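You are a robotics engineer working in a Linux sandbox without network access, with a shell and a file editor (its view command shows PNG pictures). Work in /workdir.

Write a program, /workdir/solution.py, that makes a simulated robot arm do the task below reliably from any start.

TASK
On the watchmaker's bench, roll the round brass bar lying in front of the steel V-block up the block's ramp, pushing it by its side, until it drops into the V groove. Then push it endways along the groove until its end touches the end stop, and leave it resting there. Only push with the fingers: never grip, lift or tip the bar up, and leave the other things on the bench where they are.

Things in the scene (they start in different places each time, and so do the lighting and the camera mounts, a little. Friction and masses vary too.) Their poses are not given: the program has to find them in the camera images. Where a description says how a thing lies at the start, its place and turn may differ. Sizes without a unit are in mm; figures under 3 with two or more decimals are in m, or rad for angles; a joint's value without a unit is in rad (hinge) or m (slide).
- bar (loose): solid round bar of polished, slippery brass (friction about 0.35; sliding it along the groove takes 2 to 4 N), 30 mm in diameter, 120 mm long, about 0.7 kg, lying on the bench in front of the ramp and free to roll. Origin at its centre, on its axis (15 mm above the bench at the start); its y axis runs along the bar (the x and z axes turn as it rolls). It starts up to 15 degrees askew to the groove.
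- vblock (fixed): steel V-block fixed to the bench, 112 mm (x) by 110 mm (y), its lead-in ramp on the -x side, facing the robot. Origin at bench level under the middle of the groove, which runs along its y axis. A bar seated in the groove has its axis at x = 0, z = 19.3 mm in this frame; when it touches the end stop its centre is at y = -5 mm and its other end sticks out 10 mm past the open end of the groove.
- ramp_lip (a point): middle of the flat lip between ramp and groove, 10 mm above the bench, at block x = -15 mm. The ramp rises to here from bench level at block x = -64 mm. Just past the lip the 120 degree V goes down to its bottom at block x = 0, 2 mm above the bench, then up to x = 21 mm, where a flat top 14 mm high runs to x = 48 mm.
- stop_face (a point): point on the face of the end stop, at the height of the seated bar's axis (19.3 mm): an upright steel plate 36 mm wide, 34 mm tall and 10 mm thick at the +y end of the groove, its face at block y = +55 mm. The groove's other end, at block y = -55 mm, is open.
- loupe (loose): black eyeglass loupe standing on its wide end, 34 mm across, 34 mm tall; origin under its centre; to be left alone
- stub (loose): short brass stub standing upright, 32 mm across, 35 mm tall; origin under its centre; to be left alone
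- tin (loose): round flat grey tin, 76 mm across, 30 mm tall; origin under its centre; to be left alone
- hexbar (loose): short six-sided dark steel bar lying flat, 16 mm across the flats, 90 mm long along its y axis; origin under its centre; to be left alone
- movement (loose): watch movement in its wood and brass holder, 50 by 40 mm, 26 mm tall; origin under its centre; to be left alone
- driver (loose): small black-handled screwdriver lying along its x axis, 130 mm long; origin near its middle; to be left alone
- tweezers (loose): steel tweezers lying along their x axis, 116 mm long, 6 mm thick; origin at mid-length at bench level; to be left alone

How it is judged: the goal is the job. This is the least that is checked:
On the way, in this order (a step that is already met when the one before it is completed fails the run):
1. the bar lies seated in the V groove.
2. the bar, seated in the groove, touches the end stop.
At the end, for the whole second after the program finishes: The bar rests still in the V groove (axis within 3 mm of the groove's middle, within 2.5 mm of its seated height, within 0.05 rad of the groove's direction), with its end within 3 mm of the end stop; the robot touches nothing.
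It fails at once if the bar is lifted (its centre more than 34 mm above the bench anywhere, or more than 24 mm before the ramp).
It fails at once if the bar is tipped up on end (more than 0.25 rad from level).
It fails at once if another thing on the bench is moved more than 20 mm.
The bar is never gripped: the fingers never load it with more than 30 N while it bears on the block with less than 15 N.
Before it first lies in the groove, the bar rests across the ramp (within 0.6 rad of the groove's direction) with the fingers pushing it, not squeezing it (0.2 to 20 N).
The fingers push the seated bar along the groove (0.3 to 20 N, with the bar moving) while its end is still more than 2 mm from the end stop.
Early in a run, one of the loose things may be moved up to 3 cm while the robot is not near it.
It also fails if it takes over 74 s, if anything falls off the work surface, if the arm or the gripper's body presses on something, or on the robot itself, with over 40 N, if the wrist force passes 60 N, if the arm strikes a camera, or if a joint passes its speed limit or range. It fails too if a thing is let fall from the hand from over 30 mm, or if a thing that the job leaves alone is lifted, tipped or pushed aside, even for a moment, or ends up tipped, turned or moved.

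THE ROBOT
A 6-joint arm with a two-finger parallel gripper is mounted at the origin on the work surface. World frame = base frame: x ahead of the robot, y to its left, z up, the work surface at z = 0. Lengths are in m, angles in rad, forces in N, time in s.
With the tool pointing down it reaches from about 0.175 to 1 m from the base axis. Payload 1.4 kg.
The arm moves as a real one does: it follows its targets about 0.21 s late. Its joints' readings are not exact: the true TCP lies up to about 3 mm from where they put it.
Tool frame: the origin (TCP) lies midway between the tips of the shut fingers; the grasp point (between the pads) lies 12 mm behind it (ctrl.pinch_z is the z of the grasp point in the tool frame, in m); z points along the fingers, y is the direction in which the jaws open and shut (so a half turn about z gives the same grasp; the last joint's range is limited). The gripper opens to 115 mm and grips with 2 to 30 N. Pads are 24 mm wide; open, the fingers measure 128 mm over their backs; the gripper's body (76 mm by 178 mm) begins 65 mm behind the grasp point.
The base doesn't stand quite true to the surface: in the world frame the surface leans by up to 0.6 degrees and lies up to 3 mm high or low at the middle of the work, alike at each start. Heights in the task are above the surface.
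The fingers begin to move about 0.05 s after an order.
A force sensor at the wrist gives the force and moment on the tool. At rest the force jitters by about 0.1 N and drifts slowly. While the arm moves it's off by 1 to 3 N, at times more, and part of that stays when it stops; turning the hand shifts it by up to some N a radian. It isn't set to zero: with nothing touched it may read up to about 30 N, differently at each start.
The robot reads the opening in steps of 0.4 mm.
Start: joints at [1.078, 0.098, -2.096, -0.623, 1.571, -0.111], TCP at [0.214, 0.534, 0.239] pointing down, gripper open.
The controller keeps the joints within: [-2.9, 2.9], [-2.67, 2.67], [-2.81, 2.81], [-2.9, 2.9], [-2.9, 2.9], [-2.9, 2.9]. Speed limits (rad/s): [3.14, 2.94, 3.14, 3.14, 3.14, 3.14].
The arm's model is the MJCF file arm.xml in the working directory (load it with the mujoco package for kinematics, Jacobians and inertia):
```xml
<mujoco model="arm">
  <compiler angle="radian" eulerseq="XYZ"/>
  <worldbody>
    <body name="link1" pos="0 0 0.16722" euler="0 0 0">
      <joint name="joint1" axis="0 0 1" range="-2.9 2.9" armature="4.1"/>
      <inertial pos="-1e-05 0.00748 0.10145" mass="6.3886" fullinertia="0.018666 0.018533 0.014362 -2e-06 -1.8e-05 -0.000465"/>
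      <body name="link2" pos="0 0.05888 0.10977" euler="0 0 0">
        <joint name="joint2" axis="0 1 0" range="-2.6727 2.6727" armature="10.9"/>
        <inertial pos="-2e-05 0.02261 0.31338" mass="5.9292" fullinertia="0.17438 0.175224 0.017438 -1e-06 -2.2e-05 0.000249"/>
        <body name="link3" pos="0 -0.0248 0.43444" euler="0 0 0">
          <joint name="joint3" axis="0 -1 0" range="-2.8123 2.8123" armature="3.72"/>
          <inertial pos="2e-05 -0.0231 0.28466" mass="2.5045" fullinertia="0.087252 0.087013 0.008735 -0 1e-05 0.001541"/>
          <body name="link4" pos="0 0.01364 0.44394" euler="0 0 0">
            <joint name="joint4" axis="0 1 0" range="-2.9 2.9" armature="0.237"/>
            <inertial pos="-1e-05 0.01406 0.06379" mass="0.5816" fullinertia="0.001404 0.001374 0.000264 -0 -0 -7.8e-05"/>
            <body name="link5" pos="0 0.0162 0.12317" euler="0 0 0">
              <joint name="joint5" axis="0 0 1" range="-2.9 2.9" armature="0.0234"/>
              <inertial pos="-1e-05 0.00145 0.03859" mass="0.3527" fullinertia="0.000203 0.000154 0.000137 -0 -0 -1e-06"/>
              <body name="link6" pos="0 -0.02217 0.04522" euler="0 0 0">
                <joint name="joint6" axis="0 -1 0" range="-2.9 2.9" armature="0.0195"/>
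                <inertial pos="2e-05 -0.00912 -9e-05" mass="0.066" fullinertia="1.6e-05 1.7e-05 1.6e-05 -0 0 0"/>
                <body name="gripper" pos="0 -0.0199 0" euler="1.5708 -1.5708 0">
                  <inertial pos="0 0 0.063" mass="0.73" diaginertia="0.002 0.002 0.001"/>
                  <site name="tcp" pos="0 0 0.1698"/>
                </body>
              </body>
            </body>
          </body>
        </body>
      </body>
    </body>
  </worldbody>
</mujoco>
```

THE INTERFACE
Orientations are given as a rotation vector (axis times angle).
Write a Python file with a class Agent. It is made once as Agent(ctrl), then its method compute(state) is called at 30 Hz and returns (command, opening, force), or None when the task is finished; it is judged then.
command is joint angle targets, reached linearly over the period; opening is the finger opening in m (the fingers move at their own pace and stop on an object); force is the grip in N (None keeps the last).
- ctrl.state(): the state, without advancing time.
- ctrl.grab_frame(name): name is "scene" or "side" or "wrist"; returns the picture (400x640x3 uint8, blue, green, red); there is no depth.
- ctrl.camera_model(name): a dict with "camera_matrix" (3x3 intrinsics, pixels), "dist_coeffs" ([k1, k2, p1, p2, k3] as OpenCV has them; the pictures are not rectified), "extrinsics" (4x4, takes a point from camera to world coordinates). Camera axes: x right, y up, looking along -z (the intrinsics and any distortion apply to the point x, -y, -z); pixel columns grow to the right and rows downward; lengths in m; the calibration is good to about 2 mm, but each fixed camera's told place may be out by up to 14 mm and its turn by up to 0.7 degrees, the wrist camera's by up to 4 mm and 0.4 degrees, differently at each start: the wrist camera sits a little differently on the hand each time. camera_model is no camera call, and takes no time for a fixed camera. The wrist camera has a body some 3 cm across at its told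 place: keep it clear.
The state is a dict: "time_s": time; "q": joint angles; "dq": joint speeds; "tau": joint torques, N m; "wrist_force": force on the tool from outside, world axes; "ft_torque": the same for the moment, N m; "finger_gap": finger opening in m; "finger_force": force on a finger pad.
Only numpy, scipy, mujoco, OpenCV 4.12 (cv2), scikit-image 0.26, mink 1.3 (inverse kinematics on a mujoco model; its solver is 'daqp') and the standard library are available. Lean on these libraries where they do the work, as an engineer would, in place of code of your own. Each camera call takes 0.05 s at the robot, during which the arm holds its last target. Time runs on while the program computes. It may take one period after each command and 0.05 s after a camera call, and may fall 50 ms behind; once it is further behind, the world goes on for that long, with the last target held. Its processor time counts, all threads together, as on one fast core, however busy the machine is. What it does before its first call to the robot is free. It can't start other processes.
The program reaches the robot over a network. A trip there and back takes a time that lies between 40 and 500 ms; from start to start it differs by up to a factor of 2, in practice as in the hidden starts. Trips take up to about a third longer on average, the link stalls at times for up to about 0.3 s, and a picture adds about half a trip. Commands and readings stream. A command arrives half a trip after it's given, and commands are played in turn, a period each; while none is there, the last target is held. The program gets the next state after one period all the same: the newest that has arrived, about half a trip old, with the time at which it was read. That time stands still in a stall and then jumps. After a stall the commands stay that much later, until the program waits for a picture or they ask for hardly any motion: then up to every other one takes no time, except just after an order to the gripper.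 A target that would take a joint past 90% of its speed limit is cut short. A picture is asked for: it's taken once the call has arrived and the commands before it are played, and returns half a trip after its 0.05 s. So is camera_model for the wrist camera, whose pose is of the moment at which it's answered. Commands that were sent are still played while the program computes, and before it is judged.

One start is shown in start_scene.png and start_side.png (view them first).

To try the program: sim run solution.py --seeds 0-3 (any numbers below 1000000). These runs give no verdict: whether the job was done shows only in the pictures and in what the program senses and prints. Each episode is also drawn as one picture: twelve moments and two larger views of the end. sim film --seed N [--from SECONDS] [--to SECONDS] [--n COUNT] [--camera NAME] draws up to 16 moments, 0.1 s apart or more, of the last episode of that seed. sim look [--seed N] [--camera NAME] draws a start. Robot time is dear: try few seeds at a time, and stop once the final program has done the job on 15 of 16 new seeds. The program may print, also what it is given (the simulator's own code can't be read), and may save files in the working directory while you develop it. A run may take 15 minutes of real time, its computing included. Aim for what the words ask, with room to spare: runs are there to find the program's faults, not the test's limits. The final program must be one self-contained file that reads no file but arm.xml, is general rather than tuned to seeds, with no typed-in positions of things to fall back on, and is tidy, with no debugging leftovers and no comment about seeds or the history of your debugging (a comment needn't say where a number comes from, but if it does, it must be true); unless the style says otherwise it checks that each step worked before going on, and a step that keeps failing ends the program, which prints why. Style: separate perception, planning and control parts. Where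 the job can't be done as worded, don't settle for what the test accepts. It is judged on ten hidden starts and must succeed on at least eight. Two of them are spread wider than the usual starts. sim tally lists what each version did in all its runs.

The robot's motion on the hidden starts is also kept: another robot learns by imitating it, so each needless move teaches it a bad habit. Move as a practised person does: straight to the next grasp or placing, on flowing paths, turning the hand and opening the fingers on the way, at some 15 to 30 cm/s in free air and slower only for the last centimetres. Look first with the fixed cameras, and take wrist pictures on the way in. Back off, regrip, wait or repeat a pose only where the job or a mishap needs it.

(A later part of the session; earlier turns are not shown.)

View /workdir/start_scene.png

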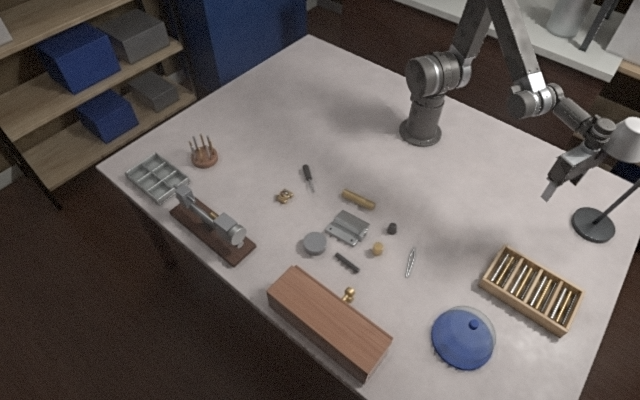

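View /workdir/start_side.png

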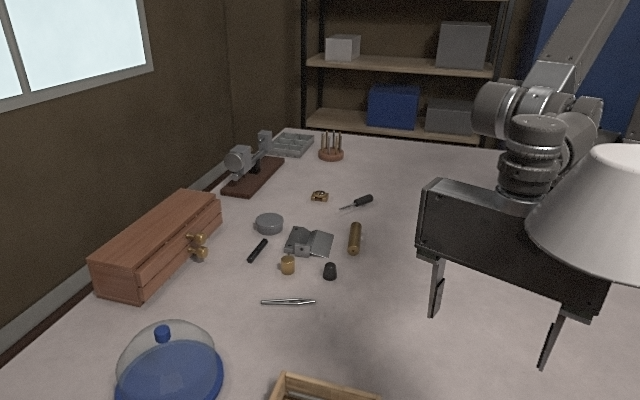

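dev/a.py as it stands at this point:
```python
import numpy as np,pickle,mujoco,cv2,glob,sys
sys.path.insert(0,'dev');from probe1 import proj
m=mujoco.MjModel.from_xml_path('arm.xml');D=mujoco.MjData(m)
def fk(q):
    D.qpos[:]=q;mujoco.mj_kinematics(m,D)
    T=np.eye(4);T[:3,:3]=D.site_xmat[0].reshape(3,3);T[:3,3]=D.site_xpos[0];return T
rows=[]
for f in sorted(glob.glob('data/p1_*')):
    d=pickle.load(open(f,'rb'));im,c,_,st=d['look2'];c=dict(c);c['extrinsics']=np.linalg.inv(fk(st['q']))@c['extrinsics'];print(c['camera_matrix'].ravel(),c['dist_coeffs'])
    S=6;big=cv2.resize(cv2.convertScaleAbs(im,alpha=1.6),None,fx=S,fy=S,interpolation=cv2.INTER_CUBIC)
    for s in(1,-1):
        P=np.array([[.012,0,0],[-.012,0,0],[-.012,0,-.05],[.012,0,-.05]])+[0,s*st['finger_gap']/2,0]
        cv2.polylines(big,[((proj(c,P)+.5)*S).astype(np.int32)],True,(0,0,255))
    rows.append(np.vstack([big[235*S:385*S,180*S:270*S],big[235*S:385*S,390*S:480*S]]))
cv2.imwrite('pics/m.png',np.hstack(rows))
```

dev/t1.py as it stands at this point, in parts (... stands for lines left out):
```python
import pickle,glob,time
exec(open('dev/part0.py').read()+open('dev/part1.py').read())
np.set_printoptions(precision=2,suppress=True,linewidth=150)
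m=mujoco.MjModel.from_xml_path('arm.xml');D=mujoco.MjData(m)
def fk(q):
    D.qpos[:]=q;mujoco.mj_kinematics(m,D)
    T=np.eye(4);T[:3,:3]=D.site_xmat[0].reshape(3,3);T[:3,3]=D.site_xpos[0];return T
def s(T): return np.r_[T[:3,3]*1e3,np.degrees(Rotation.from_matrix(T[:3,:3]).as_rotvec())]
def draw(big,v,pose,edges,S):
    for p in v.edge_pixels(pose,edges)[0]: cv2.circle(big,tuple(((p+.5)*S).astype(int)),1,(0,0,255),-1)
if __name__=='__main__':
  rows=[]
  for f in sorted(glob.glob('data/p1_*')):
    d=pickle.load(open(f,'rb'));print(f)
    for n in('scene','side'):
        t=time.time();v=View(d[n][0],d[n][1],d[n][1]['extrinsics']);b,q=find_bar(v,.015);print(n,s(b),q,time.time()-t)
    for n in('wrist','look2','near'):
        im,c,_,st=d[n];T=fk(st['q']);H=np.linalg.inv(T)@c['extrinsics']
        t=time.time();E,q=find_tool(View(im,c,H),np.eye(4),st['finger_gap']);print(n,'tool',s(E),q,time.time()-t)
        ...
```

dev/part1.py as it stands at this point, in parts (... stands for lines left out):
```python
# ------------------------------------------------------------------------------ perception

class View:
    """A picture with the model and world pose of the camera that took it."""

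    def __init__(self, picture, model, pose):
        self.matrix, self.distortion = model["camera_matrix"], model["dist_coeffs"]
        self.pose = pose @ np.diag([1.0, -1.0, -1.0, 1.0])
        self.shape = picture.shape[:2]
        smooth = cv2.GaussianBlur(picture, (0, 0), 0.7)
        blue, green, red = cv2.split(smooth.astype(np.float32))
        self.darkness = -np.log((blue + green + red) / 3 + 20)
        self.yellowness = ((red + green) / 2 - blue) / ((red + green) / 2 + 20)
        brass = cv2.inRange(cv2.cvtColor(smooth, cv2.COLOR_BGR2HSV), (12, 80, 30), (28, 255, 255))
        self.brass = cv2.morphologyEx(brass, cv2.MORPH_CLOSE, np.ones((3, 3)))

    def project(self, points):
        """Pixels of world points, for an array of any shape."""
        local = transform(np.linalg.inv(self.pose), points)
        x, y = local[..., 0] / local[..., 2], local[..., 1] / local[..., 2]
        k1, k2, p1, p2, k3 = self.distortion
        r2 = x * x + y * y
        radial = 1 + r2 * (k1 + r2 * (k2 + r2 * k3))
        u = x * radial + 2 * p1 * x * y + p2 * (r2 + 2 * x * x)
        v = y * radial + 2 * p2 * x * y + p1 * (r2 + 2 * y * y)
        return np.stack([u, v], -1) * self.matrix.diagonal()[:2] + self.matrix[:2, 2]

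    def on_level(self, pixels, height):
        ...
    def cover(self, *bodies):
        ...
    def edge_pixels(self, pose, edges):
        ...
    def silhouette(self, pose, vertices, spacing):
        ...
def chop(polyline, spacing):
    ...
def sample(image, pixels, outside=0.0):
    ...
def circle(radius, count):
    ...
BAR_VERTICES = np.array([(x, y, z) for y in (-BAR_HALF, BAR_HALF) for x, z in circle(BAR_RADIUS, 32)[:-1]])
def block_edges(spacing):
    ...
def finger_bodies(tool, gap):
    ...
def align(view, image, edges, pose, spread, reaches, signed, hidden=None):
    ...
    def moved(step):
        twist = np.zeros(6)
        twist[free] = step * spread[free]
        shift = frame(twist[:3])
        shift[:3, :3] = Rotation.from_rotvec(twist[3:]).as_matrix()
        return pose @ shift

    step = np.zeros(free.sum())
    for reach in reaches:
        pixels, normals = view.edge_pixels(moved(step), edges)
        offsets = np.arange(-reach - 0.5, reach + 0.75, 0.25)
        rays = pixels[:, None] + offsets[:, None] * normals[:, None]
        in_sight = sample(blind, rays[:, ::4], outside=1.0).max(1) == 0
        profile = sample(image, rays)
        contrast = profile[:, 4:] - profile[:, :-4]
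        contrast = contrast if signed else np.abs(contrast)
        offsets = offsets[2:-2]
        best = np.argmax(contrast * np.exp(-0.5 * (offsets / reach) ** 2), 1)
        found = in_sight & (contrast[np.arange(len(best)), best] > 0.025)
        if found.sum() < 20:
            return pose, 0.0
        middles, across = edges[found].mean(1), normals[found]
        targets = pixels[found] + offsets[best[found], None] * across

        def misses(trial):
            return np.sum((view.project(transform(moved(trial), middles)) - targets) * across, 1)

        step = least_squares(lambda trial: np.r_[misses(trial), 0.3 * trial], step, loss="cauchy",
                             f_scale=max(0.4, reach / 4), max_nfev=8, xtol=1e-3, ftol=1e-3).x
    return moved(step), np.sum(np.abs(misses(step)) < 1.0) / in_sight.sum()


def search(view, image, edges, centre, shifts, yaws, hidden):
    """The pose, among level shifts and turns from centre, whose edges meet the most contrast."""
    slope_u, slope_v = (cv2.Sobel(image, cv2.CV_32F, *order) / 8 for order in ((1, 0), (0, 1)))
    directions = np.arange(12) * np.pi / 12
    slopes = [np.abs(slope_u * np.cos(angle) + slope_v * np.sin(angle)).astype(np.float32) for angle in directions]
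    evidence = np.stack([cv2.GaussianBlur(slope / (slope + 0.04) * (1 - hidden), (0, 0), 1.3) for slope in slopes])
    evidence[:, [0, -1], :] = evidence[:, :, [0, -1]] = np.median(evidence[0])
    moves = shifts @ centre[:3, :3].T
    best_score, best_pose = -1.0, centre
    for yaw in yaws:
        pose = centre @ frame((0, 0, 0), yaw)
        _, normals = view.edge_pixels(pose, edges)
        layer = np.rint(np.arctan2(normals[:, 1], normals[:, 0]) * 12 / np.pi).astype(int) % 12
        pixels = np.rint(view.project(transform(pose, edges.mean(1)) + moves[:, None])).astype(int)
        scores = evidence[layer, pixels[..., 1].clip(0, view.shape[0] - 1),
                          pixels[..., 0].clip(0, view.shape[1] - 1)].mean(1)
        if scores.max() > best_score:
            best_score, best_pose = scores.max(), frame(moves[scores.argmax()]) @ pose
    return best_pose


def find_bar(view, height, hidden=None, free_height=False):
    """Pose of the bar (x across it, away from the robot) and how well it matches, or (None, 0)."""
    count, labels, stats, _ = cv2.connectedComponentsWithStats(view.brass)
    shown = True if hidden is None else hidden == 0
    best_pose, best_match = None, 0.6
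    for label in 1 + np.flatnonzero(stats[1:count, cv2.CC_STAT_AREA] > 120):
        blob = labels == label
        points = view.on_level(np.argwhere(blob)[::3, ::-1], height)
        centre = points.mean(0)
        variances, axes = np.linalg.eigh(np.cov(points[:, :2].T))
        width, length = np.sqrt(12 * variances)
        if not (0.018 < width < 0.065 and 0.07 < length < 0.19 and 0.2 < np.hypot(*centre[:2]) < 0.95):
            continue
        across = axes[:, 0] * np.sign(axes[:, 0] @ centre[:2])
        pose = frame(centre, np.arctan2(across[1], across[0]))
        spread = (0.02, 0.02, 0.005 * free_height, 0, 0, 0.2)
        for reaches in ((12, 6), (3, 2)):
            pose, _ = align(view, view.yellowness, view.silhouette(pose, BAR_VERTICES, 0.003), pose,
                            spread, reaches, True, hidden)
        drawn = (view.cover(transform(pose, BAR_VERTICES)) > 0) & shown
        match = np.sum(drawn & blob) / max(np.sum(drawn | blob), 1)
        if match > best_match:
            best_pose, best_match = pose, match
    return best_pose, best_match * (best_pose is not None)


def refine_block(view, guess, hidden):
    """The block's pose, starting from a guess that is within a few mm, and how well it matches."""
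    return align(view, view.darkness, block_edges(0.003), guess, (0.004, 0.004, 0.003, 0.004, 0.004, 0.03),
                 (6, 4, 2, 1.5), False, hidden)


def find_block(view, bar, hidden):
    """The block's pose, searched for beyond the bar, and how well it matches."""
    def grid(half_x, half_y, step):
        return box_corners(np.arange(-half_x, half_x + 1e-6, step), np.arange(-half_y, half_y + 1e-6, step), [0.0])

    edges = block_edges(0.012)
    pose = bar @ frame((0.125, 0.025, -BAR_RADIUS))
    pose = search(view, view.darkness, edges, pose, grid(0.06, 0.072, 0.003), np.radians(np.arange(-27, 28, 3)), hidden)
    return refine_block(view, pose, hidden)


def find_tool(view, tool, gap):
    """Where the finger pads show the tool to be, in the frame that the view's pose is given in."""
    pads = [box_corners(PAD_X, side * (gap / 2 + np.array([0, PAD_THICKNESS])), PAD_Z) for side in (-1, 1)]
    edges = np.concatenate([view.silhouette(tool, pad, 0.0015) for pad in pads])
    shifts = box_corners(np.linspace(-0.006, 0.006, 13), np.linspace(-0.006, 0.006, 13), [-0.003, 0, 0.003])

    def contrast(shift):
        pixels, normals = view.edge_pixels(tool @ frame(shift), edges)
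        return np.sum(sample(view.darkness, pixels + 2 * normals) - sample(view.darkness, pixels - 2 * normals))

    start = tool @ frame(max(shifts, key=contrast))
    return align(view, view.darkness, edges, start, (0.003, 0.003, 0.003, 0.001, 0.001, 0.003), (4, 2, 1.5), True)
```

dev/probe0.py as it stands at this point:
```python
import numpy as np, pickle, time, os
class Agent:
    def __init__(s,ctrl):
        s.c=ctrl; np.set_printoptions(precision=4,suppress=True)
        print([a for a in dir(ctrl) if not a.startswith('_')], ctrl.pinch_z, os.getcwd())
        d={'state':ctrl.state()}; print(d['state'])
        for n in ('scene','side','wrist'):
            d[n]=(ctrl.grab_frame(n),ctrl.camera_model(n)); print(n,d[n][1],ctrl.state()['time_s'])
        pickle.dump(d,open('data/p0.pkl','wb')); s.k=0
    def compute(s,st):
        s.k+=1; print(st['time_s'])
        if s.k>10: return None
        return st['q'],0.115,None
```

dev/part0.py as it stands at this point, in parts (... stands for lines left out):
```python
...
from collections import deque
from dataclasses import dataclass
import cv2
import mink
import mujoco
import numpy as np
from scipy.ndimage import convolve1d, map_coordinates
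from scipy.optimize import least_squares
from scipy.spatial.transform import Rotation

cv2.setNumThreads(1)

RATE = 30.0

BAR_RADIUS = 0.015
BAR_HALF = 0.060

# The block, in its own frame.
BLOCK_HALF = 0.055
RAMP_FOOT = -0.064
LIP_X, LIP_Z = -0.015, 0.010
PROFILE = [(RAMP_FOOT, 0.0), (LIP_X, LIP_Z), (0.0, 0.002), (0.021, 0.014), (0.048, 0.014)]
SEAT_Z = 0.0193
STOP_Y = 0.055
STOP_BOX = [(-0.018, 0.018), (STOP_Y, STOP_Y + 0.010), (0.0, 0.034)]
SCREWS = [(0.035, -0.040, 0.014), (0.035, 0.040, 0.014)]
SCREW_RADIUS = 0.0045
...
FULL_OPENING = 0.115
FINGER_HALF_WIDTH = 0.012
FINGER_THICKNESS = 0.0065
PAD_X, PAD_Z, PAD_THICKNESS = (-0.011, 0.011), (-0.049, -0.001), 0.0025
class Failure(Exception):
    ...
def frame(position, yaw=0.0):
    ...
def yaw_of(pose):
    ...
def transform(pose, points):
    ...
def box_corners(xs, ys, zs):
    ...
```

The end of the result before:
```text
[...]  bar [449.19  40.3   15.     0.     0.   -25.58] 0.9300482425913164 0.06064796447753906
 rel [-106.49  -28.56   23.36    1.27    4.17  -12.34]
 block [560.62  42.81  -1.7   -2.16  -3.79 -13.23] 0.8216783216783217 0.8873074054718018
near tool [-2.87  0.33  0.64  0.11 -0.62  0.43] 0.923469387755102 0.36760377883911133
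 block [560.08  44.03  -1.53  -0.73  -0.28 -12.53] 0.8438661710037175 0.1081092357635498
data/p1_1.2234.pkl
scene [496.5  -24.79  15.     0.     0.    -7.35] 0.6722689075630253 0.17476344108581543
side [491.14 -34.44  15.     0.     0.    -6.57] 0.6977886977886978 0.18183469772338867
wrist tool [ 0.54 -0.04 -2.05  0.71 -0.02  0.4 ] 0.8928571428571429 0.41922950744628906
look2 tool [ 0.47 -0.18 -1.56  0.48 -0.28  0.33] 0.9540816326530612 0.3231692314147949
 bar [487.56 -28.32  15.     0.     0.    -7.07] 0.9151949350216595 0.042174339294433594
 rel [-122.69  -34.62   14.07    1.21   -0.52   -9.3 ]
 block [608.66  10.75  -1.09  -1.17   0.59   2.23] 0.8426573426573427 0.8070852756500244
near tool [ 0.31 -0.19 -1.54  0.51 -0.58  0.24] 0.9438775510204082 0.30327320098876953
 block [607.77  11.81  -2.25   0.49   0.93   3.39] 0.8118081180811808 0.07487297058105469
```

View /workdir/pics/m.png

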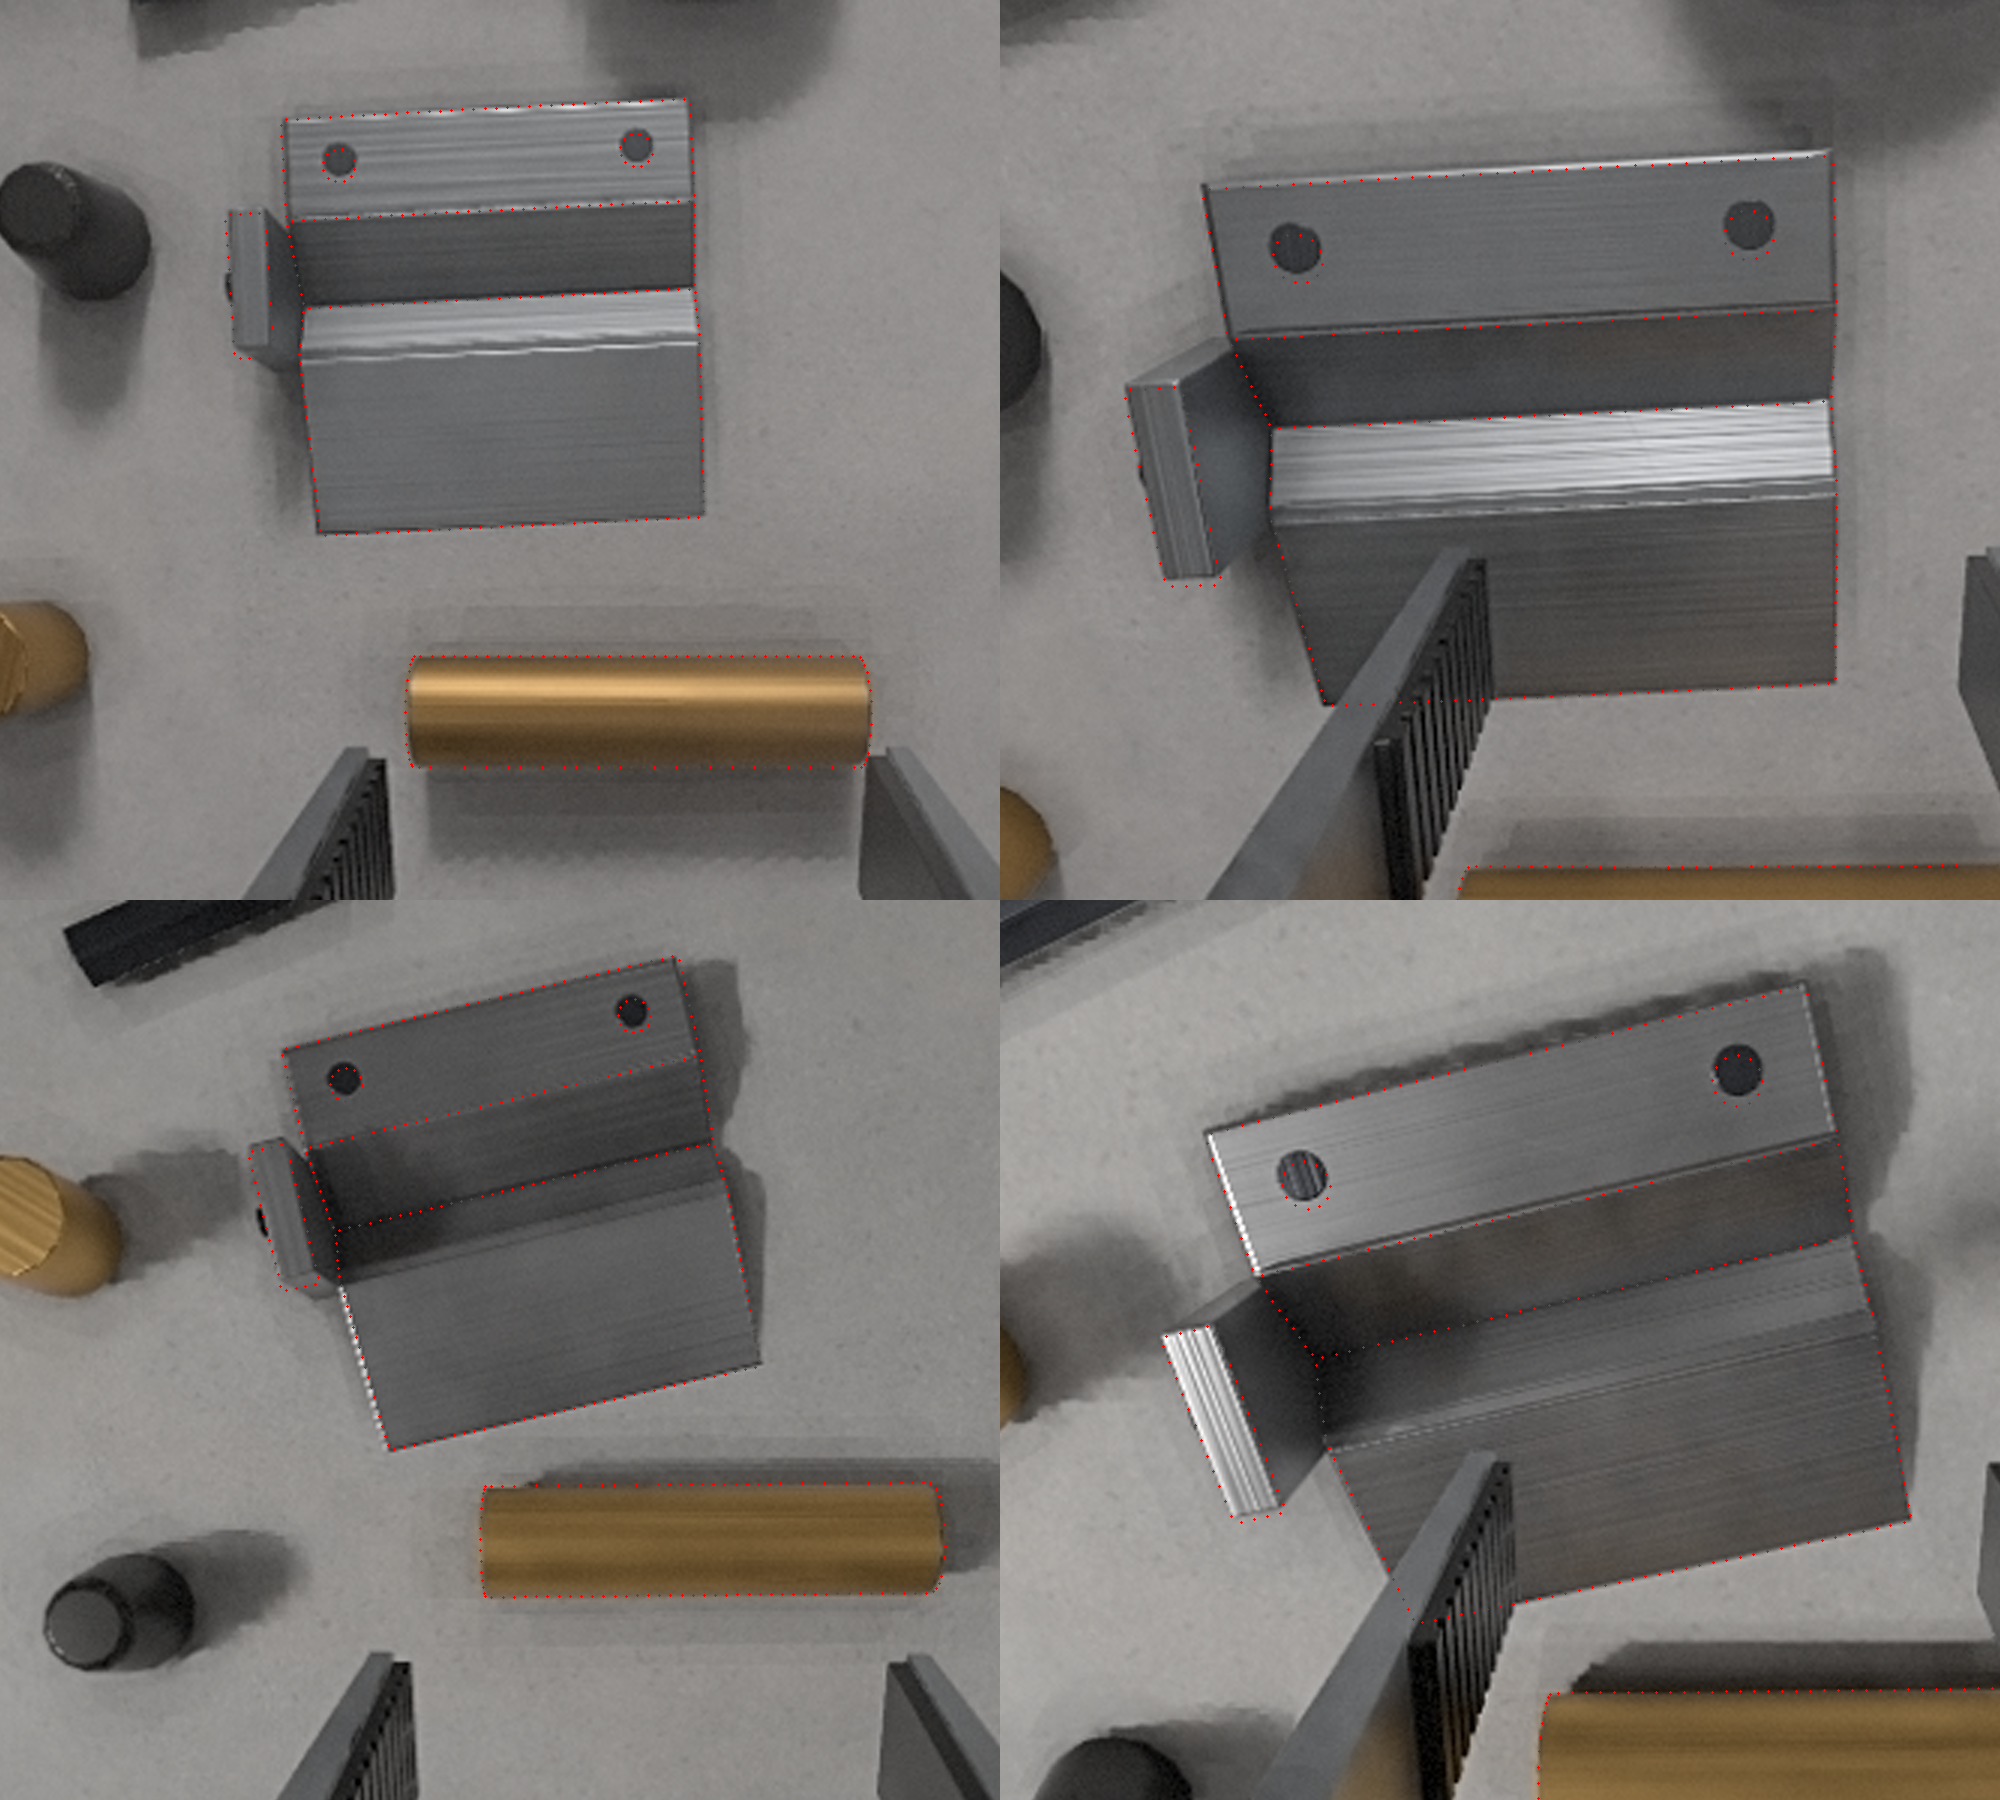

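```bash
cd /workdir; python - <<'E'
import re
p=open('dev/part1.py').read()
a=p.index('def search(');b=p.index('def find_bar(')
p=p[:a]+'''def search(view, image, edges, centre, half_range, yaws, hidden):
    """The pose, among level shifts and turns from centre, whose edges meet the most contrast."""
    cell, margin = 0.002, 60
    nx, ny = (int(half / cell) for half in half_range)
    cells = np.mgrid[-nx - margin:nx + margin + 1, -ny - margin:ny + margin + 1, 0:1][..., 0].transpose(1, 2, 0)
    level = centre @ frame((0, 0, LIP_Z))
    lookup = view.project(transform(level, cells * cell)).astype(np.float32)
    slope_u, slope_v = (cv2.Sobel(image, cv2.CV_32F, *order) * (1 - hidden) / 8 for order in ((1, 0), (0, 1)))
    evidence = []
    for angle in np.arange(12) * np.pi / 12:
        slope = np.abs(cv2.addWeighted(slope_u, np.cos(angle), slope_v, np.sin(angle), 0))
        evidence.append(cv2.remap(cv2.GaussianBlur(slope / (slope + 0.04), (0, 0), 1.3), lookup, None,
                                  cv2.INTER_LINEAR, borderValue=0.1))

    best_score, best_pose = -1.0, centre
    for yaw in yaws:
        pixels, normals = view.edge_pixels(centre @ frame((0, 0, 0), yaw), edges)
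        layers = np.rint(np.arctan2(normals[:, 1], normals[:, 0]) * 12 / np.pi).astype(int) % 12
        spots = transform(np.linalg.inv(level), view.on_level(pixels, level[2, 3]))[:, :2]
        corners = np.rint(spots / cell).astype(int).clip(-margin, margin) + margin
        scores = sum(evidence[layer][i:i + 2 * nx + 1, j:j + 2 * ny + 1] for layer, (i, j) in zip(layers, corners))
        if scores.max() > best_score:
            i, j = np.unravel_index(scores.argmax(), scores.shape)
            best_score, best_pose = scores.max(), centre @ frame(((i - nx) * cell, (j - ny) * cell, 0), yaw)
    return best_pose


'''+p[b:]
a=p.index('def refine_block(')
p=p[:a]+'''def refine_block(view, guess, hidden):
    """The block's pose, starting from a guess that is within a few mm, and how well it matches."""
    return align(view, view.darkness, block_edges(0.003), guess, (0.004, 0.004, 0.003, 0, 0, 0.03),
                 (6, 4, 2, 1.5), False, hidden)


def find_block(view, bar, hidden):
    """The block's pose, searched for beyond the bar, and how well it matches."""
    centre = bar @ frame((0.125, 0.025, -BAR_RADIUS))
    guess = search(view, view.darkness, block_edges(0.006), centre, (0.065, 0.075),
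                   np.radians(np.arange(-30, 31, 2)), hidden)
    return refine_block(view, guess, hidden)


def find_tool(view, gap):
    """Where the finger pads show the tool to be, in a view whose pose is given in the tool frame."""
    pads = [box_corners(PAD_X, side * (gap / 2 + np.array([0, PAD_THICKNESS])), PAD_Z) for side in (-1, 1)]
    edges = np.concatenate([view.silhouette(np.eye(4), pad, 0.0015) for pad in pads])
    _, normals = view.edge_pixels(np.eye(4), edges)
    shifts = box_corners(np.linspace(-0.006, 0.006, 13), np.linspace(-0.006, 0.006, 13), [-0.003, 0, 0.003])
    pixels = view.project(edges.mean(1) + shifts[:, None])
    contrast = sample(view.darkness, pixels + 2 * normals) - sample(view.darkness, pixels - 2 * normals)
    return align(view, view.darkness, edges, frame(shifts[contrast.sum(1).argmax()]),
                 (0.003, 0.003, 0.003, 0, 0, 0.003), (4, 2, 1.5), True)
'''+'\n\n'
p=p.replace('best_pose, best_match = None, 0.6','best_pose, best_match = None, 0.45')
open('dev/part1.py','w').write(p)
E
sed -i 's/^SCREWS = .*/SCREWS = [(0.036, -0.040, 0.0145), (0.036, 0.040, 0.0145)]/' dev/part0.py
sed -i 's/,np.eye(4),st\[/,st[/' dev/t1.py; python dev/t1.py
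mkdir -p data/look; for s in $(seq 100 139); do f=$(sim look --seed $s | sed 's/picture: //'); mv $f data/look/s$s.png; done
cat > dev/t2.py <<'E'
import sys;sys.path.insert(0,'dev');from t1 import *
c=pickle.load(open('data/p0.pkl','rb'))['scene'][1];R=[]
for f in sorted(glob.glob('data/look/s*.png')):
    v=View(cv2.imread(f),c,c['extrinsics']);b,q=find_bar(v,.015)
    if b is None: print(f,'NONE');continue
    B,q2=find_block(v,b,v.cover(transform(b,BAR_VERTICES)));b,_=find_bar(v,.015+B[2,3]);r=s(np.linalg.inv(B)@b)
    print(f,round(q,2),round(q2,2),s(B)[[0,1,2,5]],r[[0,1,5]],'y at ramp %.0f'%(r[1]+(-64-r[0])*np.tan(np.radians(r[5]))))
E
python dev/t2.py
```

```text
data/p1_1.2112.pkl
scene [522.38  -4.54  15.     0.     0.    12.15] 0.7139175257731959 0.08150696754455566
side [505.5   -9.58  15.     0.     0.    11.74] 0.6213592233009708 0.19665789604187012
wrist tool [-1.29 -2.95 -0.44  0.    0.   -0.14] 0.8979591836734694 0.08710885047912598
look2 tool [-1.08 -2.82 -0.56  0.    0.    0.28] 0.9030612244897959 0.07822346687316895
 bar [507.66 -12.    15.     0.     0.    11.37] 0.9021516393442623 0.052797555923461914
 rel [-116.46  -32.82   14.92    0.      0.     -3.  ]
 block [612.33  48.71   0.08   0.     0.    14.38] 0.9055944055944056 0.16747331619262695
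near tool [-1.18 -2.77 -0.91  0.    0.    0.36] 0.8928571428571429 0.0867302417755127
 block [612.02  48.65  -0.33   0.     0.    14.51] 0.8550185873605948 0.0510256290435791
data/p1_1.2216.pkl
scene [453.67  60.85  15.     0.     0.   -25.97] 0.6685393258426966 0.11633014678955078
side [462.48  62.56  15.     0.     0.   -25.48] 0.7415929203539823 0.13851141929626465
wrist tool [-2.74  0.42  0.31  0.    0.    0.32] 0.8571428571428571 0.08429193496704102
look2 tool [-2.62  0.36  0.75  0.    0.    0.52] 0.9438775510204082 0.07718563079833984
 bar [449.33  41.08  15.     0.     0.   -25.84] 0.9303688383316098 0.04845142364501953
 rel [-107.99  -27.83   15.46    0.      0.    -12.56]
 block [560.83  43.35  -0.46   0.     0.   -13.28] 0.8426573426573427 0.16861557960510254
near tool [-2.57  0.38  0.69  0.    0.    0.52] 0.9030612244897959 0.07620477676391602
 block [560.39  44.03  -1.14   0.     0.   -12.96] 0.9070631970260223 0.04548239707946777
data/p1_1.2234.pkl
scene [496.5  -24.79  15.     0.     0.    -7.35] 0.6722689075630253 0.12136411666870117
side [491.14 -34.44  15.     0.     0.    -6.57] 0.6977886977886978 0.14912986755371094
wrist tool [ 0.47 -0.18 -1.48  0.    0.   -0.17] 0.8724489795918368 0.08631587028503418
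look2 tool [ 0.63  0.05 -1.36  0.    0.    0.41] 0.9183673469387755 0.07017397880554199
 bar [487.71 -26.57  15.     0.     0.    -7.49] 0.929127198917456 0.046417236328125
 rel [-122.41  -34.61   14.86    0.      0.     -9.36]
 block [608.93  12.02   0.14   0.     0.     1.87] 0.8601398601398601 0.18404531478881836
near tool [ 0.57  0.08 -1.37  0.    0.    0.39] 0.8928571428571429 0.07587122917175293
 block [608.2   12.02  -0.15   0.     0.     2.32] 0.8407407407407408 0.05249285697937012
data/look/s100.png 0.71 0.92 [538.3  125.43 -51.44 -12.82] [-96.36 -28.08  12.77] y at ramp -21
data/look/s101.png 0.59 0.95 [569.99 -48.93 -89.61   0.85] [-115.58  -21.77   -4.09] y at ramp -25
data/look/s102.png 0.62 0.86 [571.11  62.48 -48.83  -5.78] [-104.51  -32.29    1.46] y at ramp -31
data/look/s103.png 0.6 0.77 [ 505.35 -158.81  -39.21    9.92] [-100.3   -38.92    5.13] y at ramp -36
data/look/s104.png 0.65 0.76 [561.65 152.51   8.13 -11.95] [-113.55  -25.82   -3.9 ] y at ramp -29
data/look/s105.png 0.45 0.67 [571.47 168.61  -0.12  -2.47] [-110.62  -43.28    2.46] y at ramp -41
data/look/s106.png 0.62 0.78 [595.29 -49.54  48.91  -6.51] [-91.19 -51.03  -9.66] y at ramp -56
data/look/s107.png 0.54 0.91 [508.69 -14.16 -58.67   6.48] [-110.68  -39.37   14.8 ] y at ramp -27
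data/look/s108.png 0.59 0.85 [595.54 -39.15 -23.24  -8.38] [-116.22  -40.33   12.58] y at ramp -29
data/look/s109.png NONE
data/look/s110.png 0.55 0.93 [551.53  64.83 -48.68  -0.32] [-119.61  -24.56    6.35] y at ramp -18
data/look/s111.png 0.6 0.73 [555.01  36.05  -2.42   3.61] [-102.27  -38.1    13.16] y at ramp -29
data/look/s112.png 0.6 0.9 [621.18  61.47 -55.47 -18.78] [-123.55  -31.03   -7.04] y at ramp -38
data/look/s113.png 0.5 0.74 [ 536.09 -153.32  -45.05    1.05] [-110.07  -24.02   -8.27] y at ramp -31
data/look/s114.png 0.59 0.8 [ 508.54 -166.41    0.91    4.12] [-104.53  -39.1     0.57] y at ramp -39
data/look/s115.png 0.48 0.69 [612.29  -6.62   2.01  11.29] [-121.56  -41.35   -1.59] y at ramp -43
data/look/s116.png 0.62 0.8 [674.53 -20.26  -4.08  13.05] [-106.34  -35.15    2.75] y at ramp -33
data/look/s117.png 0.57 0.9 [426.08 703.01   5.92  88.68] [-146.05    5.23   -0.85] y at ramp 4
data/look/s118.png NONE
data/look/s119.png 0.61 0.62 [413.49 757.39  -4.48 103.79] [-49.12  20.85 -17.13] y at ramp 25
data/look/s120.png 0.56 0.8 [ 535.76 -166.46  -32.52    4.85] [-108.94  -31.33   -3.37] y at ramp -34
data/look/s121.png 0.6 0.9 [581.06  26.77 -82.89  -1.89] [-109.21  -26.24   -1.97] y at ramp -28
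data/look/s122.png 0.59 0.84 [ 558.26 -129.91  -50.75  -12.32] [-100.8   -32.72  -12.05] y at ramp -41
data/look/s123.png 0.61 0.91 [ 633.79 -188.78  -10.53   -8.39] [-120.09  -31.07   -7.8 ] y at ramp -39
data/look/s124.png 0.53 0.79 [653.22  11.12 -49.6    8.31] [-107.36  -25.38    3.68] y at ramp -23
data/look/s125.png NONE
data/look/s126.png 0.53 0.65 [418.05 751.28  -0.55 104.34] [-48.94  19.76 -17.93] y at ramp 25
data/look/s127.png 0.46 0.77 [588.19  49.45   0.48  12.09] [-110.49  -31.35   12.23] y at ramp -21
data/look/s128.png 0.63 0.96 [626.77  40.73 -47.37  -4.44] [-121.53  -29.93   10.03] y at ramp -20
data/look/s129.png 0.71 0.28 [411.88 817.13   9.93  88.85] [-90.8   -5.01  -0.81] y at ramp -5
data/look/s130.png NONE
data/look/s131.png 0.63 0.72 [529.39  63.22 -52.9   -8.8 ] [-124.49  -22.01    3.86] y at ramp -18
data/look/s132.png 0.67 0.67 [622.02  39.3   21.56  12.66] [-101.14  -29.94   12.41] y at ramp -22
data/look/s133.png 0.63 0.94 [580.8  -44.78 -62.75   1.93] [-106.92  -34.59   11.64] y at ramp -26
data/look/s134.png 0.58 0.72 [564.29  49.32  -3.35   9.95] [-115.77  -26.22    4.56] y at ramp -22
data/look/s135.png 0.5 0.77 [ 538.54 -124.2     6.01   17.  ] [-116.16  -44.43    2.55] y at ramp -42
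data/look/s136.png 0.61 0.74 [560.36   5.34  -2.43  -1.83] [-102.26  -29.67   -9.92] y at ramp -36
data/look/s137.png 0.61 0.72 [583.77 -64.08  19.03   2.82] [-110.3   -41.49   -4.49] y at ramp -45
data/look/s138.png 0.63 0.95 [540.99  30.4  -77.81  13.64] [-101.32  -28.49   -8.26] y at ramp -34
data/look/s139.png 0.62 0.94 [470.78 -56.62 -85.27 -15.88] [-100.47  -38.8    -7.86] y at ramp -44
```

```bash
cd /workdir; cat > dev/t3.py <<'E'
import sys;sys.path.insert(0,'dev');from t1 import *
c=pickle.load(open('data/p0.pkl','rb'))['scene'][1];R=[]
for k in (109,117,118,119,125,126,129,130,105,106):
    im=cv2.imread(f'data/look/s{k}.png');v=View(im,c,c['extrinsics'])
    y=cv2.applyColorMap(np.clip(v.yellowness*400,0,255).astype('u1'),cv2.COLORMAP_JET)
    R.append(cv2.resize(np.hstack([a[130:290,240:440] for a in(im,cv2.cvtColor(v.brass,8),y)]),None,fx=1.6,fy=1.6))
cv2.imwrite('pics/m.png',np.vstack([np.hstack(R[i:i+2]) for i in range(0,10,2)]))
E
python dev/t3.py
```

View /workdir/pics/m.png

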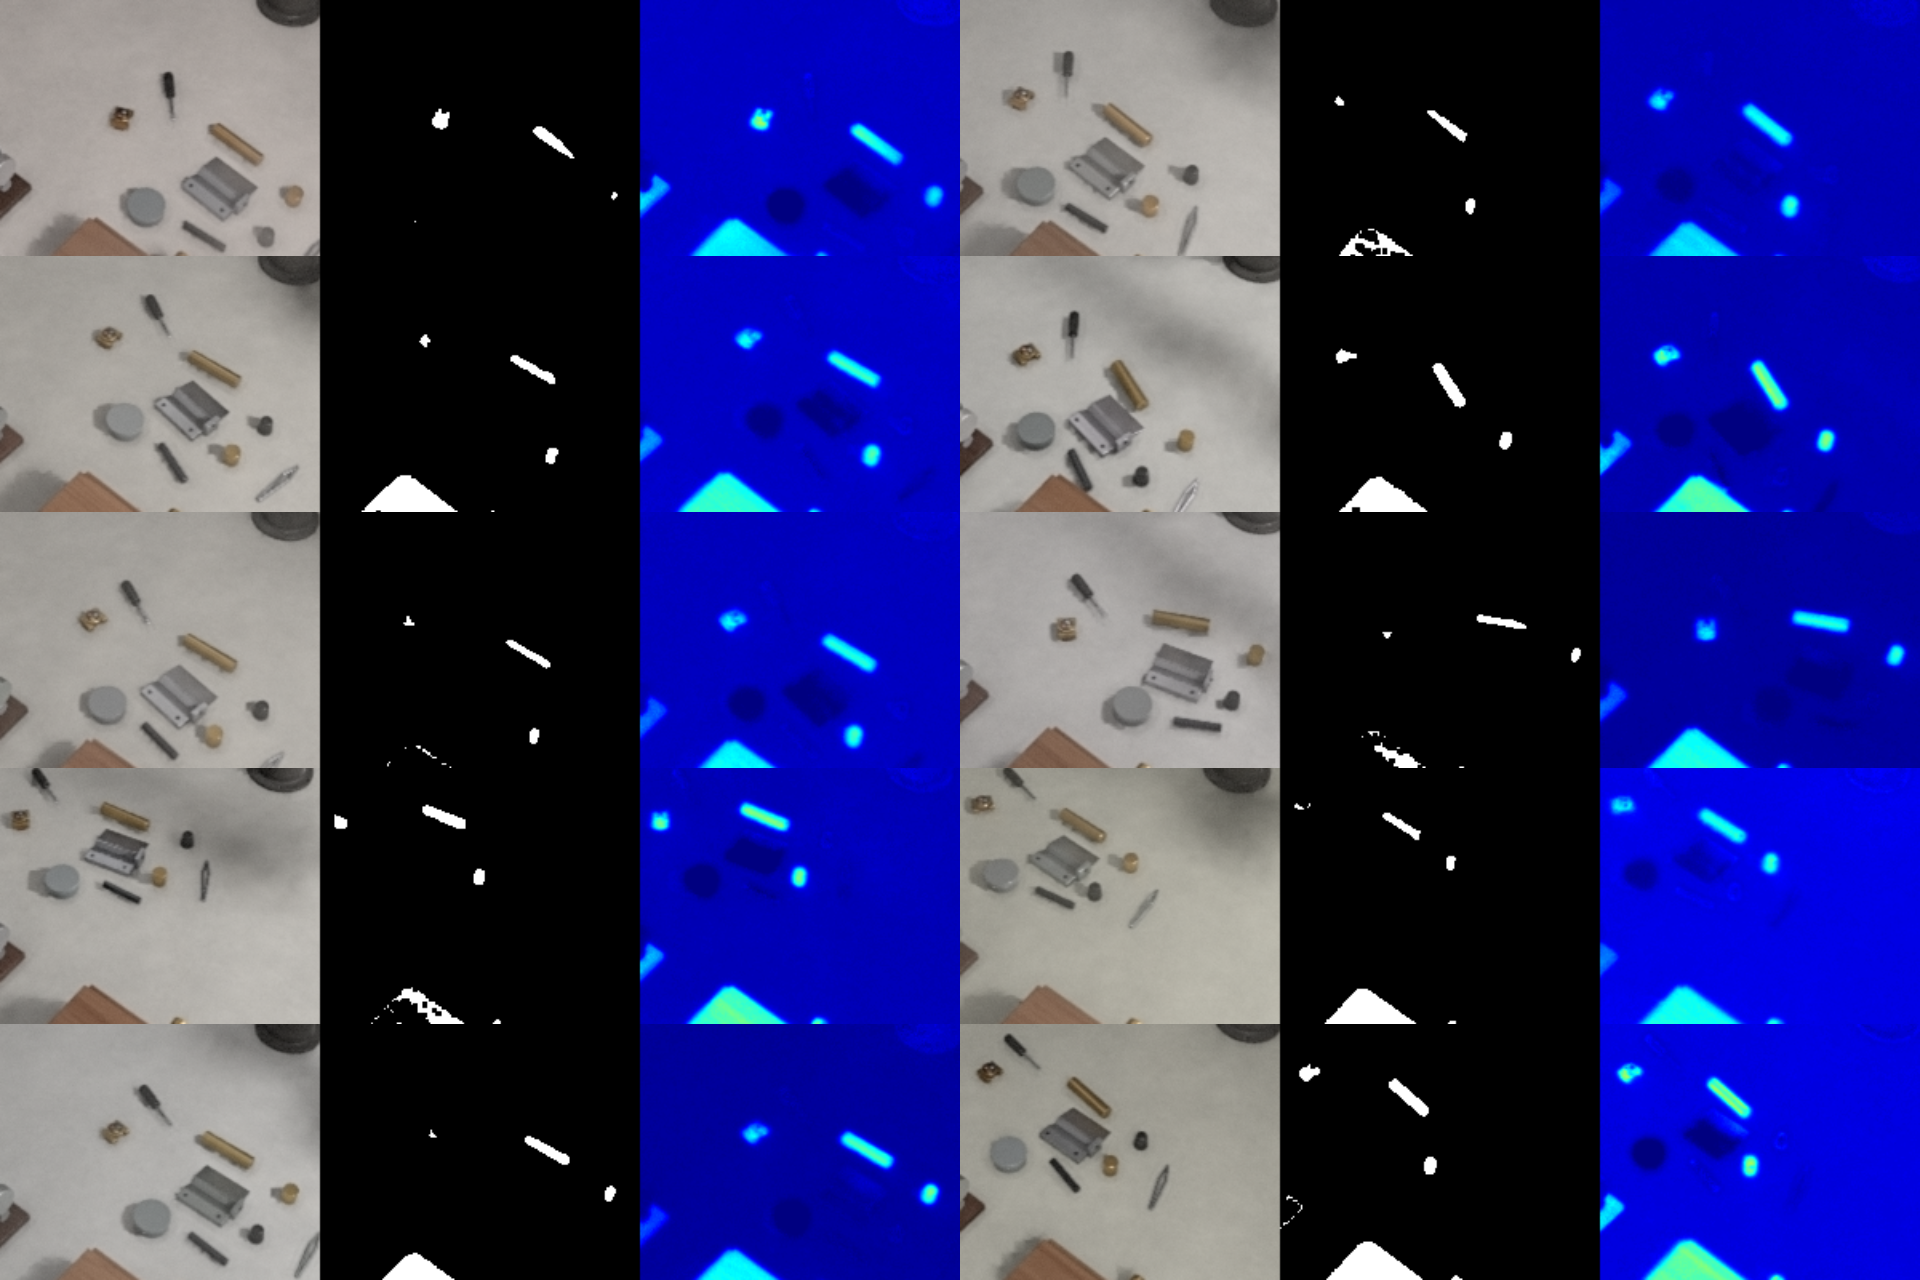

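```bash
cd /workdir; python - <<'E'
p=open('dev/part1.py').read()
a=p.index('        smooth = cv2.Gauss');b=p.index('    def project(')
p=p[:a]+'''        blue, green, red = cv2.split(cv2.GaussianBlur(picture.astype(np.float32), (0, 0), 0.7))
        self.darkness = -np.log((blue + green + red) / 3 + 20)
        yellowness = ((red + green) / 2 - blue) / ((red + green) / 2 + 20)
        some = np.s_[::5, ::5]
        bench = self.darkness[some] < np.percentile(self.darkness[some], 35)
        self.yellowness = yellowness - np.median(yellowness[some][bench])

'''+p[b:]
a=p.index('def find_bar(');b=p.index('def refine_block(')
p=p[:a]+'''def find_bar(view, height, hidden=None):
    """Pose of the bar (x across it, away from the robot) and how well it matches, or (None, 0)."""
    shown = np.ones(view.shape, bool) if hidden is None else hidden == 0
    brass = cv2.morphologyEx(((view.yellowness > 0.11) & shown).astype(np.uint8), cv2.MORPH_OPEN, np.ones((3, 3)))
    _, labels, stats, _ = cv2.connectedComponentsWithStats(brass)
    best_pose, best_match = None, MIN_BAR_MATCH
    for label in 1 + np.flatnonzero(stats[1:, cv2.CC_STAT_AREA] > 120):
        blob = labels == label
        blob &= view.yellowness > 0.5 * np.percentile(view.yellowness[blob], 75)
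        pixels = cv2.findNonZero(blob.astype(np.uint8))[:, 0]
        points = view.on_level(pixels[::1 + len(pixels) // 500], height)
        centre = points.mean(0)
        variances, axes = np.linalg.eigh(np.cov(points[:, :2].T))
        width, length = np.sqrt(12 * variances)
        if not (0.018 < width < 0.07 and 0.07 < length < 0.2 and REACH[0] < np.hypot(*centre[:2]) < REACH[1]):
            continue
        across = axes[:, 0] * np.sign(axes[:, 0] @ centre[:2])
        pose = frame(centre, np.arctan2(across[1], across[0]))
        for reaches in ((12, 6), (3, 2)):
            pose, _ = align(view, view.yellowness, view.silhouette(pose, BAR_VERTICES, 0.003), pose,
                            (0.02, 0.02, 0, 0, 0, 0.2), reaches, True, hidden)
        drawn = (view.cover(transform(pose, BAR_VERTICES)) > 0) & shown
        around = (view.cover(transform(pose, BAR_VERTICES * (2.5, 1.35, 1))) > 0) & shown & ~drawn
        if not (drawn.any() and around.any()):
            continue
        stands_out = 1 - np.median(view.yellowness[around]) / np.median(view.yellowness[blob])
        match = np.sum(drawn & blob) / np.sum(drawn | blob) * min(stands_out, 1.0)
        if match > best_match:
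            best_pose, best_match = pose, match
    return (None, 0.0) if best_pose is None else (best_pose, best_match)


'''+p[b:]
p=p.replace('''        step = least_squares(lambda trial: np.r_[misses(trial), 0.3 * trial], step, loss="cauchy",
                             f_scale=max(0.4, reach / 4), max_nfev=8, xtol=1e-3, ftol=1e-3).x''','''        step = least_squares(lambda trial: np.r_[misses(trial), 0.3 * trial], step, loss="cauchy",
                             f_scale=max(0.4, reach / 4), max_nfev=8, xtol=1e-3, ftol=1e-3).x''')
p=p.replace('class View:','MIN_BAR_MATCH = 0.55\nMIN_EDGE_MATCH = 0.6\n\n\nclass View:')
open('dev/part1.py','w').write(p)
E
sed -i 's/^RATE = 30.0/RATE = 30.0\nREACH = (0.175, 1.0)/' dev/part0.py
cat > dev/t2.py <<'E'
import sys;sys.path.insert(0,'dev');import t1;from t1 import *
P=pickle.load(open('data/p0.pkl','rb'))
t1.MIN_BAR_MATCH=.2
for f in sorted(glob.glob('data/look/s*.png')):
  o=[]
  for n,g in(('scene',f),('side',f.replace('look/s','look/d'))):
    c=P[n][1];v=View(cv2.imread(g),c,c['extrinsics']);t=time.time();b,q=find_bar(v,.015);t=time.time()-t
    if b is None: o+=['NONE'];continue
    b2,q2=find_bar(v,.015,v.cover(transform(b,BAR_VERTICES*1.5)))
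    o+=[s(b)[[0,1,5]].round(),'%.2f 2nd %.2f t %.2f'%(q,q2,t)]
  print(f[-7:],*o)
E
for s in $(seq 100 139); do f=$(sim look --seed $s --camera side| sed 's/picture: //'); mv $f data/look/d$s.png; done
python dev/t1.py | grep -v tool; python dev/t2.py
```

```text
data/p1_1.2112.pkl
scene [522.39  -4.63  15.     0.     0.    12.31] 0.8157823165257772 0.1471395492553711
side [506.09  -9.53  15.     0.     0.    12.2 ] 0.7129871402550669 0.23096013069152832
 bar [507.77 -11.94  15.     0.     0.    11.43] 0.9004006903446875 0.05208420753479004
 rel [-116.34  -32.78   14.91    0.      0.     -2.93]
 block [612.33  48.68   0.09   0.     0.    14.37] 0.9055944055944056 0.15012264251708984
 block [612.03  48.63  -0.33   0.     0.    14.49] 0.862453531598513 0.04383563995361328
data/p1_1.2216.pkl
scene [453.99  61.16  15.     0.     0.   -25.88] 0.8020673565715127 0.11148881912231445
side [462.27  62.2   15.     0.     0.   -25.49] 0.7660970930542265 0.12691545486450195
 bar [449.16  41.13  15.     0.     0.   -26.16] 0.9061850865519528 0.04180026054382324
 rel [-108.17  -27.84   15.5     0.      0.    -12.86]
 block [560.83  43.34  -0.5    0.     0.   -13.3 ] 0.8566433566433567 0.13861775398254395
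 block [560.38  44.04  -1.1    0.     0.   -12.96] 0.8992537313432836 0.05059695243835449
data/p1_1.2234.pkl
scene [496.43 -24.77  15.     0.     0.    -7.4 ] 0.7639476867283091 0.09474396705627441
side [491.03 -34.44  15.     0.     0.    -6.55] 0.7915289711014938 0.19100666046142578
 bar [487.51 -26.53  15.     0.     0.    -7.7 ] 0.9155670471773804 0.057505130767822266
 rel [-122.61  -34.59   14.87    0.      0.     -9.54]
 block [608.95  11.97   0.13   0.     0.     1.84] 0.8601398601398601 0.20420026779174805
 block [608.22  12.02  -0.15   0.     0.     2.3 ] 0.8740740740740741 0.04545855522155762
100.png [-75. 832.  92.] 0.80 2nd 0.78 t 0.15 [421. 500.  89.] 0.74 2nd 0.72 t 0.12
101.png [513. -41.  -3.] 0.70 2nd 0.36 t 0.14 [421. 502.  88.] 0.78 2nd 0.67 t 0.19
102.png [497.  54.  -4.] 0.78 2nd 0.00 t 0.08 [501.  48.  -3.] 0.66 2nd 0.49 t 0.12
103.png [ 442. -195.   15.] 0.70 2nd 0.00 t 0.07 [432. 497.  90.] 0.72 2nd 0.64 t 0.19
104.png [439. 149. -16.] 0.84 2nd 0.42 t 0.11 [436. 118. -15.] 0.79 2nd 0.35 t 0.12
105.png [459. 130.  -0.] 0.70 2nd 0.00 t 0.08 [438. 104.   3.] 0.75 2nd 0.71 t 0.12
106.png [ 466. -111.  -16.] 0.68 2nd 0.00 t 0.06 [ 450. -110.  -12.] 0.69 2nd 0.66 t 0.12
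107.png [447. -45.  22.] 0.72 2nd 0.39 t 0.14 [449. -39.  21.] 0.72 2nd 0.70 t 0.15
108.png [490. -54.   4.] 0.75 2nd 0.45 t 0.12 [467. -88.   6.] 0.75 2nd 0.52 t 0.21
109.png [484. 171.  -9.] 0.66 2nd 0.00 t 0.08 [477. 157.  -3.] 0.74 2nd 0.58 t 0.12
110.png [466.  55.   6.] 0.72 2nd 0.00 t 0.07 [449.  44.   5.] 0.71 2nd 0.62 t 0.13
111.png [457.  -8.  16.] 0.65 2nd 0.36 t 0.14 [440. 505.  88.] 0.78 2nd 0.70 t 0.20
112.png [528.  85. -26.] 0.73 2nd 0.23 t 0.11 [527.  61. -25.] 0.77 2nd 0.73 t 0.09
113.png [ 457. -159.   -8.] 0.67 2nd 0.00 t 0.08 [ 396. -183.   -8.] 0.68 2nd 0.49 t 0.27
114.png [ 406. -213.    5.] 0.67 2nd 0.00 t 0.06 [ 399. -236.    6.] 0.66 2nd 0.40 t 0.15
115.png [499. -72.  10.] 0.67 2nd 0.00 t 0.07 [ 451. -126.    7.] 0.72 2nd 0.34 t 0.11
116.png [581. -77.  16.] 0.69 2nd 0.40 t 0.12 [570. -67.  16.] 0.69 2nd 0.46 t 0.14
117.png [531.  32.  -9.] 0.73 2nd 0.00 t 0.07 [436. 518.  90.] 0.78 2nd 0.67 t 0.18
118.png [446.  92.  -0.] 0.68 2nd 0.41 t 0.10 [433.  57.   2.] 0.75 2nd 0.47 t 0.09
119.png [534.  40. -28.] 0.71 2nd 0.43 t 0.14 [538.   5. -24.] 0.70 2nd 0.48 t 0.11
120.png [ 453. -191.    1.] 0.69 2nd 0.00 t 0.07 [ 593. -102.   14.] 0.47 2nd 0.43 t 0.24
121.png [525.  30.  -4.] 0.70 2nd 0.00 t 0.08 [486.  15.   1.] 0.69 2nd 0.66 t 0.17
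122.png [ 486. -119.  -23.] 0.71 2nd 0.00 t 0.07 [441. 518.  87.] 0.78 2nd 0.70 t 0.22
123.png [ 517. -197.  -16.] 0.72 2nd 0.00 t 0.07 [ 494. -234.  -15.] 0.81 2nd 0.48 t 0.20
124.png [580. -13.  11.] 0.67 2nd 0.00 t 0.06 [406. 501.  88.] 0.76 2nd 0.56 t 0.24
125.png [512. 123.  -1.] 0.70 2nd 0.00 t 0.07 [494.  78.   0.] 0.75 2nd 0.41 t 0.14
126.png [431. 100.  25.] 0.78 2nd 0.28 t 0.21 [432.  81.  25.] 0.73 2nd 0.62 t 0.10
127.png [486.  -4.  24.] 0.74 2nd 0.30 t 0.14 [432.  -7.  19.] 0.71 2nd 0.50 t 0.16
128.png [534.  35.   6.] 0.78 2nd 0.00 t 0.08 [545.  -5.   7.] 0.79 2nd 0.61 t 0.11
129.png [ 415. -163.    8.] 0.71 2nd 0.00 t 0.08 [437. 508.  86.] 0.78 2nd 0.61 t 0.16
130.png [ 439. -150.   -4.] 0.67 2nd 0.00 t 0.07 [ 412. -144.   -0.] 0.65 2nd 0.61 t 0.11
131.png [441.  74.  -6.] 0.68 2nd 0.00 t 0.08 [407. 100.  -9.] 0.73 2nd 0.61 t 0.14
132.png [515. -20.  25.] 0.74 2nd 0.39 t 0.12 [541.   7.  25.] 0.64 2nd 0.61 t 0.16
133.png [517. -57.  14.] 0.75 2nd 0.00 t 0.07 [ 496. -127.   13.] 0.75 2nd 0.44 t 0.23
134.png [457.   5.  15.] 0.68 2nd 0.00 t 0.08 [439. -13.  13.] 0.77 2nd 0.35 t 0.18
135.png [ 436. -204.   20.] 0.72 2nd 0.50 t 0.22 [ 393. -188.   14.] 0.69 2nd 0.48 t 0.18
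136.png [459. -20. -12.] 0.71 2nd 0.47 t 0.11 [438. -73. -13.] 0.66 2nd 0.56 t 0.15
137.png [ 463. -118.   -2.] 0.68 2nd 0.00 t 0.06 [ 461. -121.   -1.] 0.51 2nd 0.50 t 0.09
138.png [502.   5.   5.] 0.75 2nd 0.00 t 0.06 [440. 514.  90.] 0.81 2nd 0.72 t 0.09
139.png [424. -35. -23.] 0.73 2nd 0.00 t 0.07 [431. -85. -21.] 0.82 2nd 0.51 t 0.17
```

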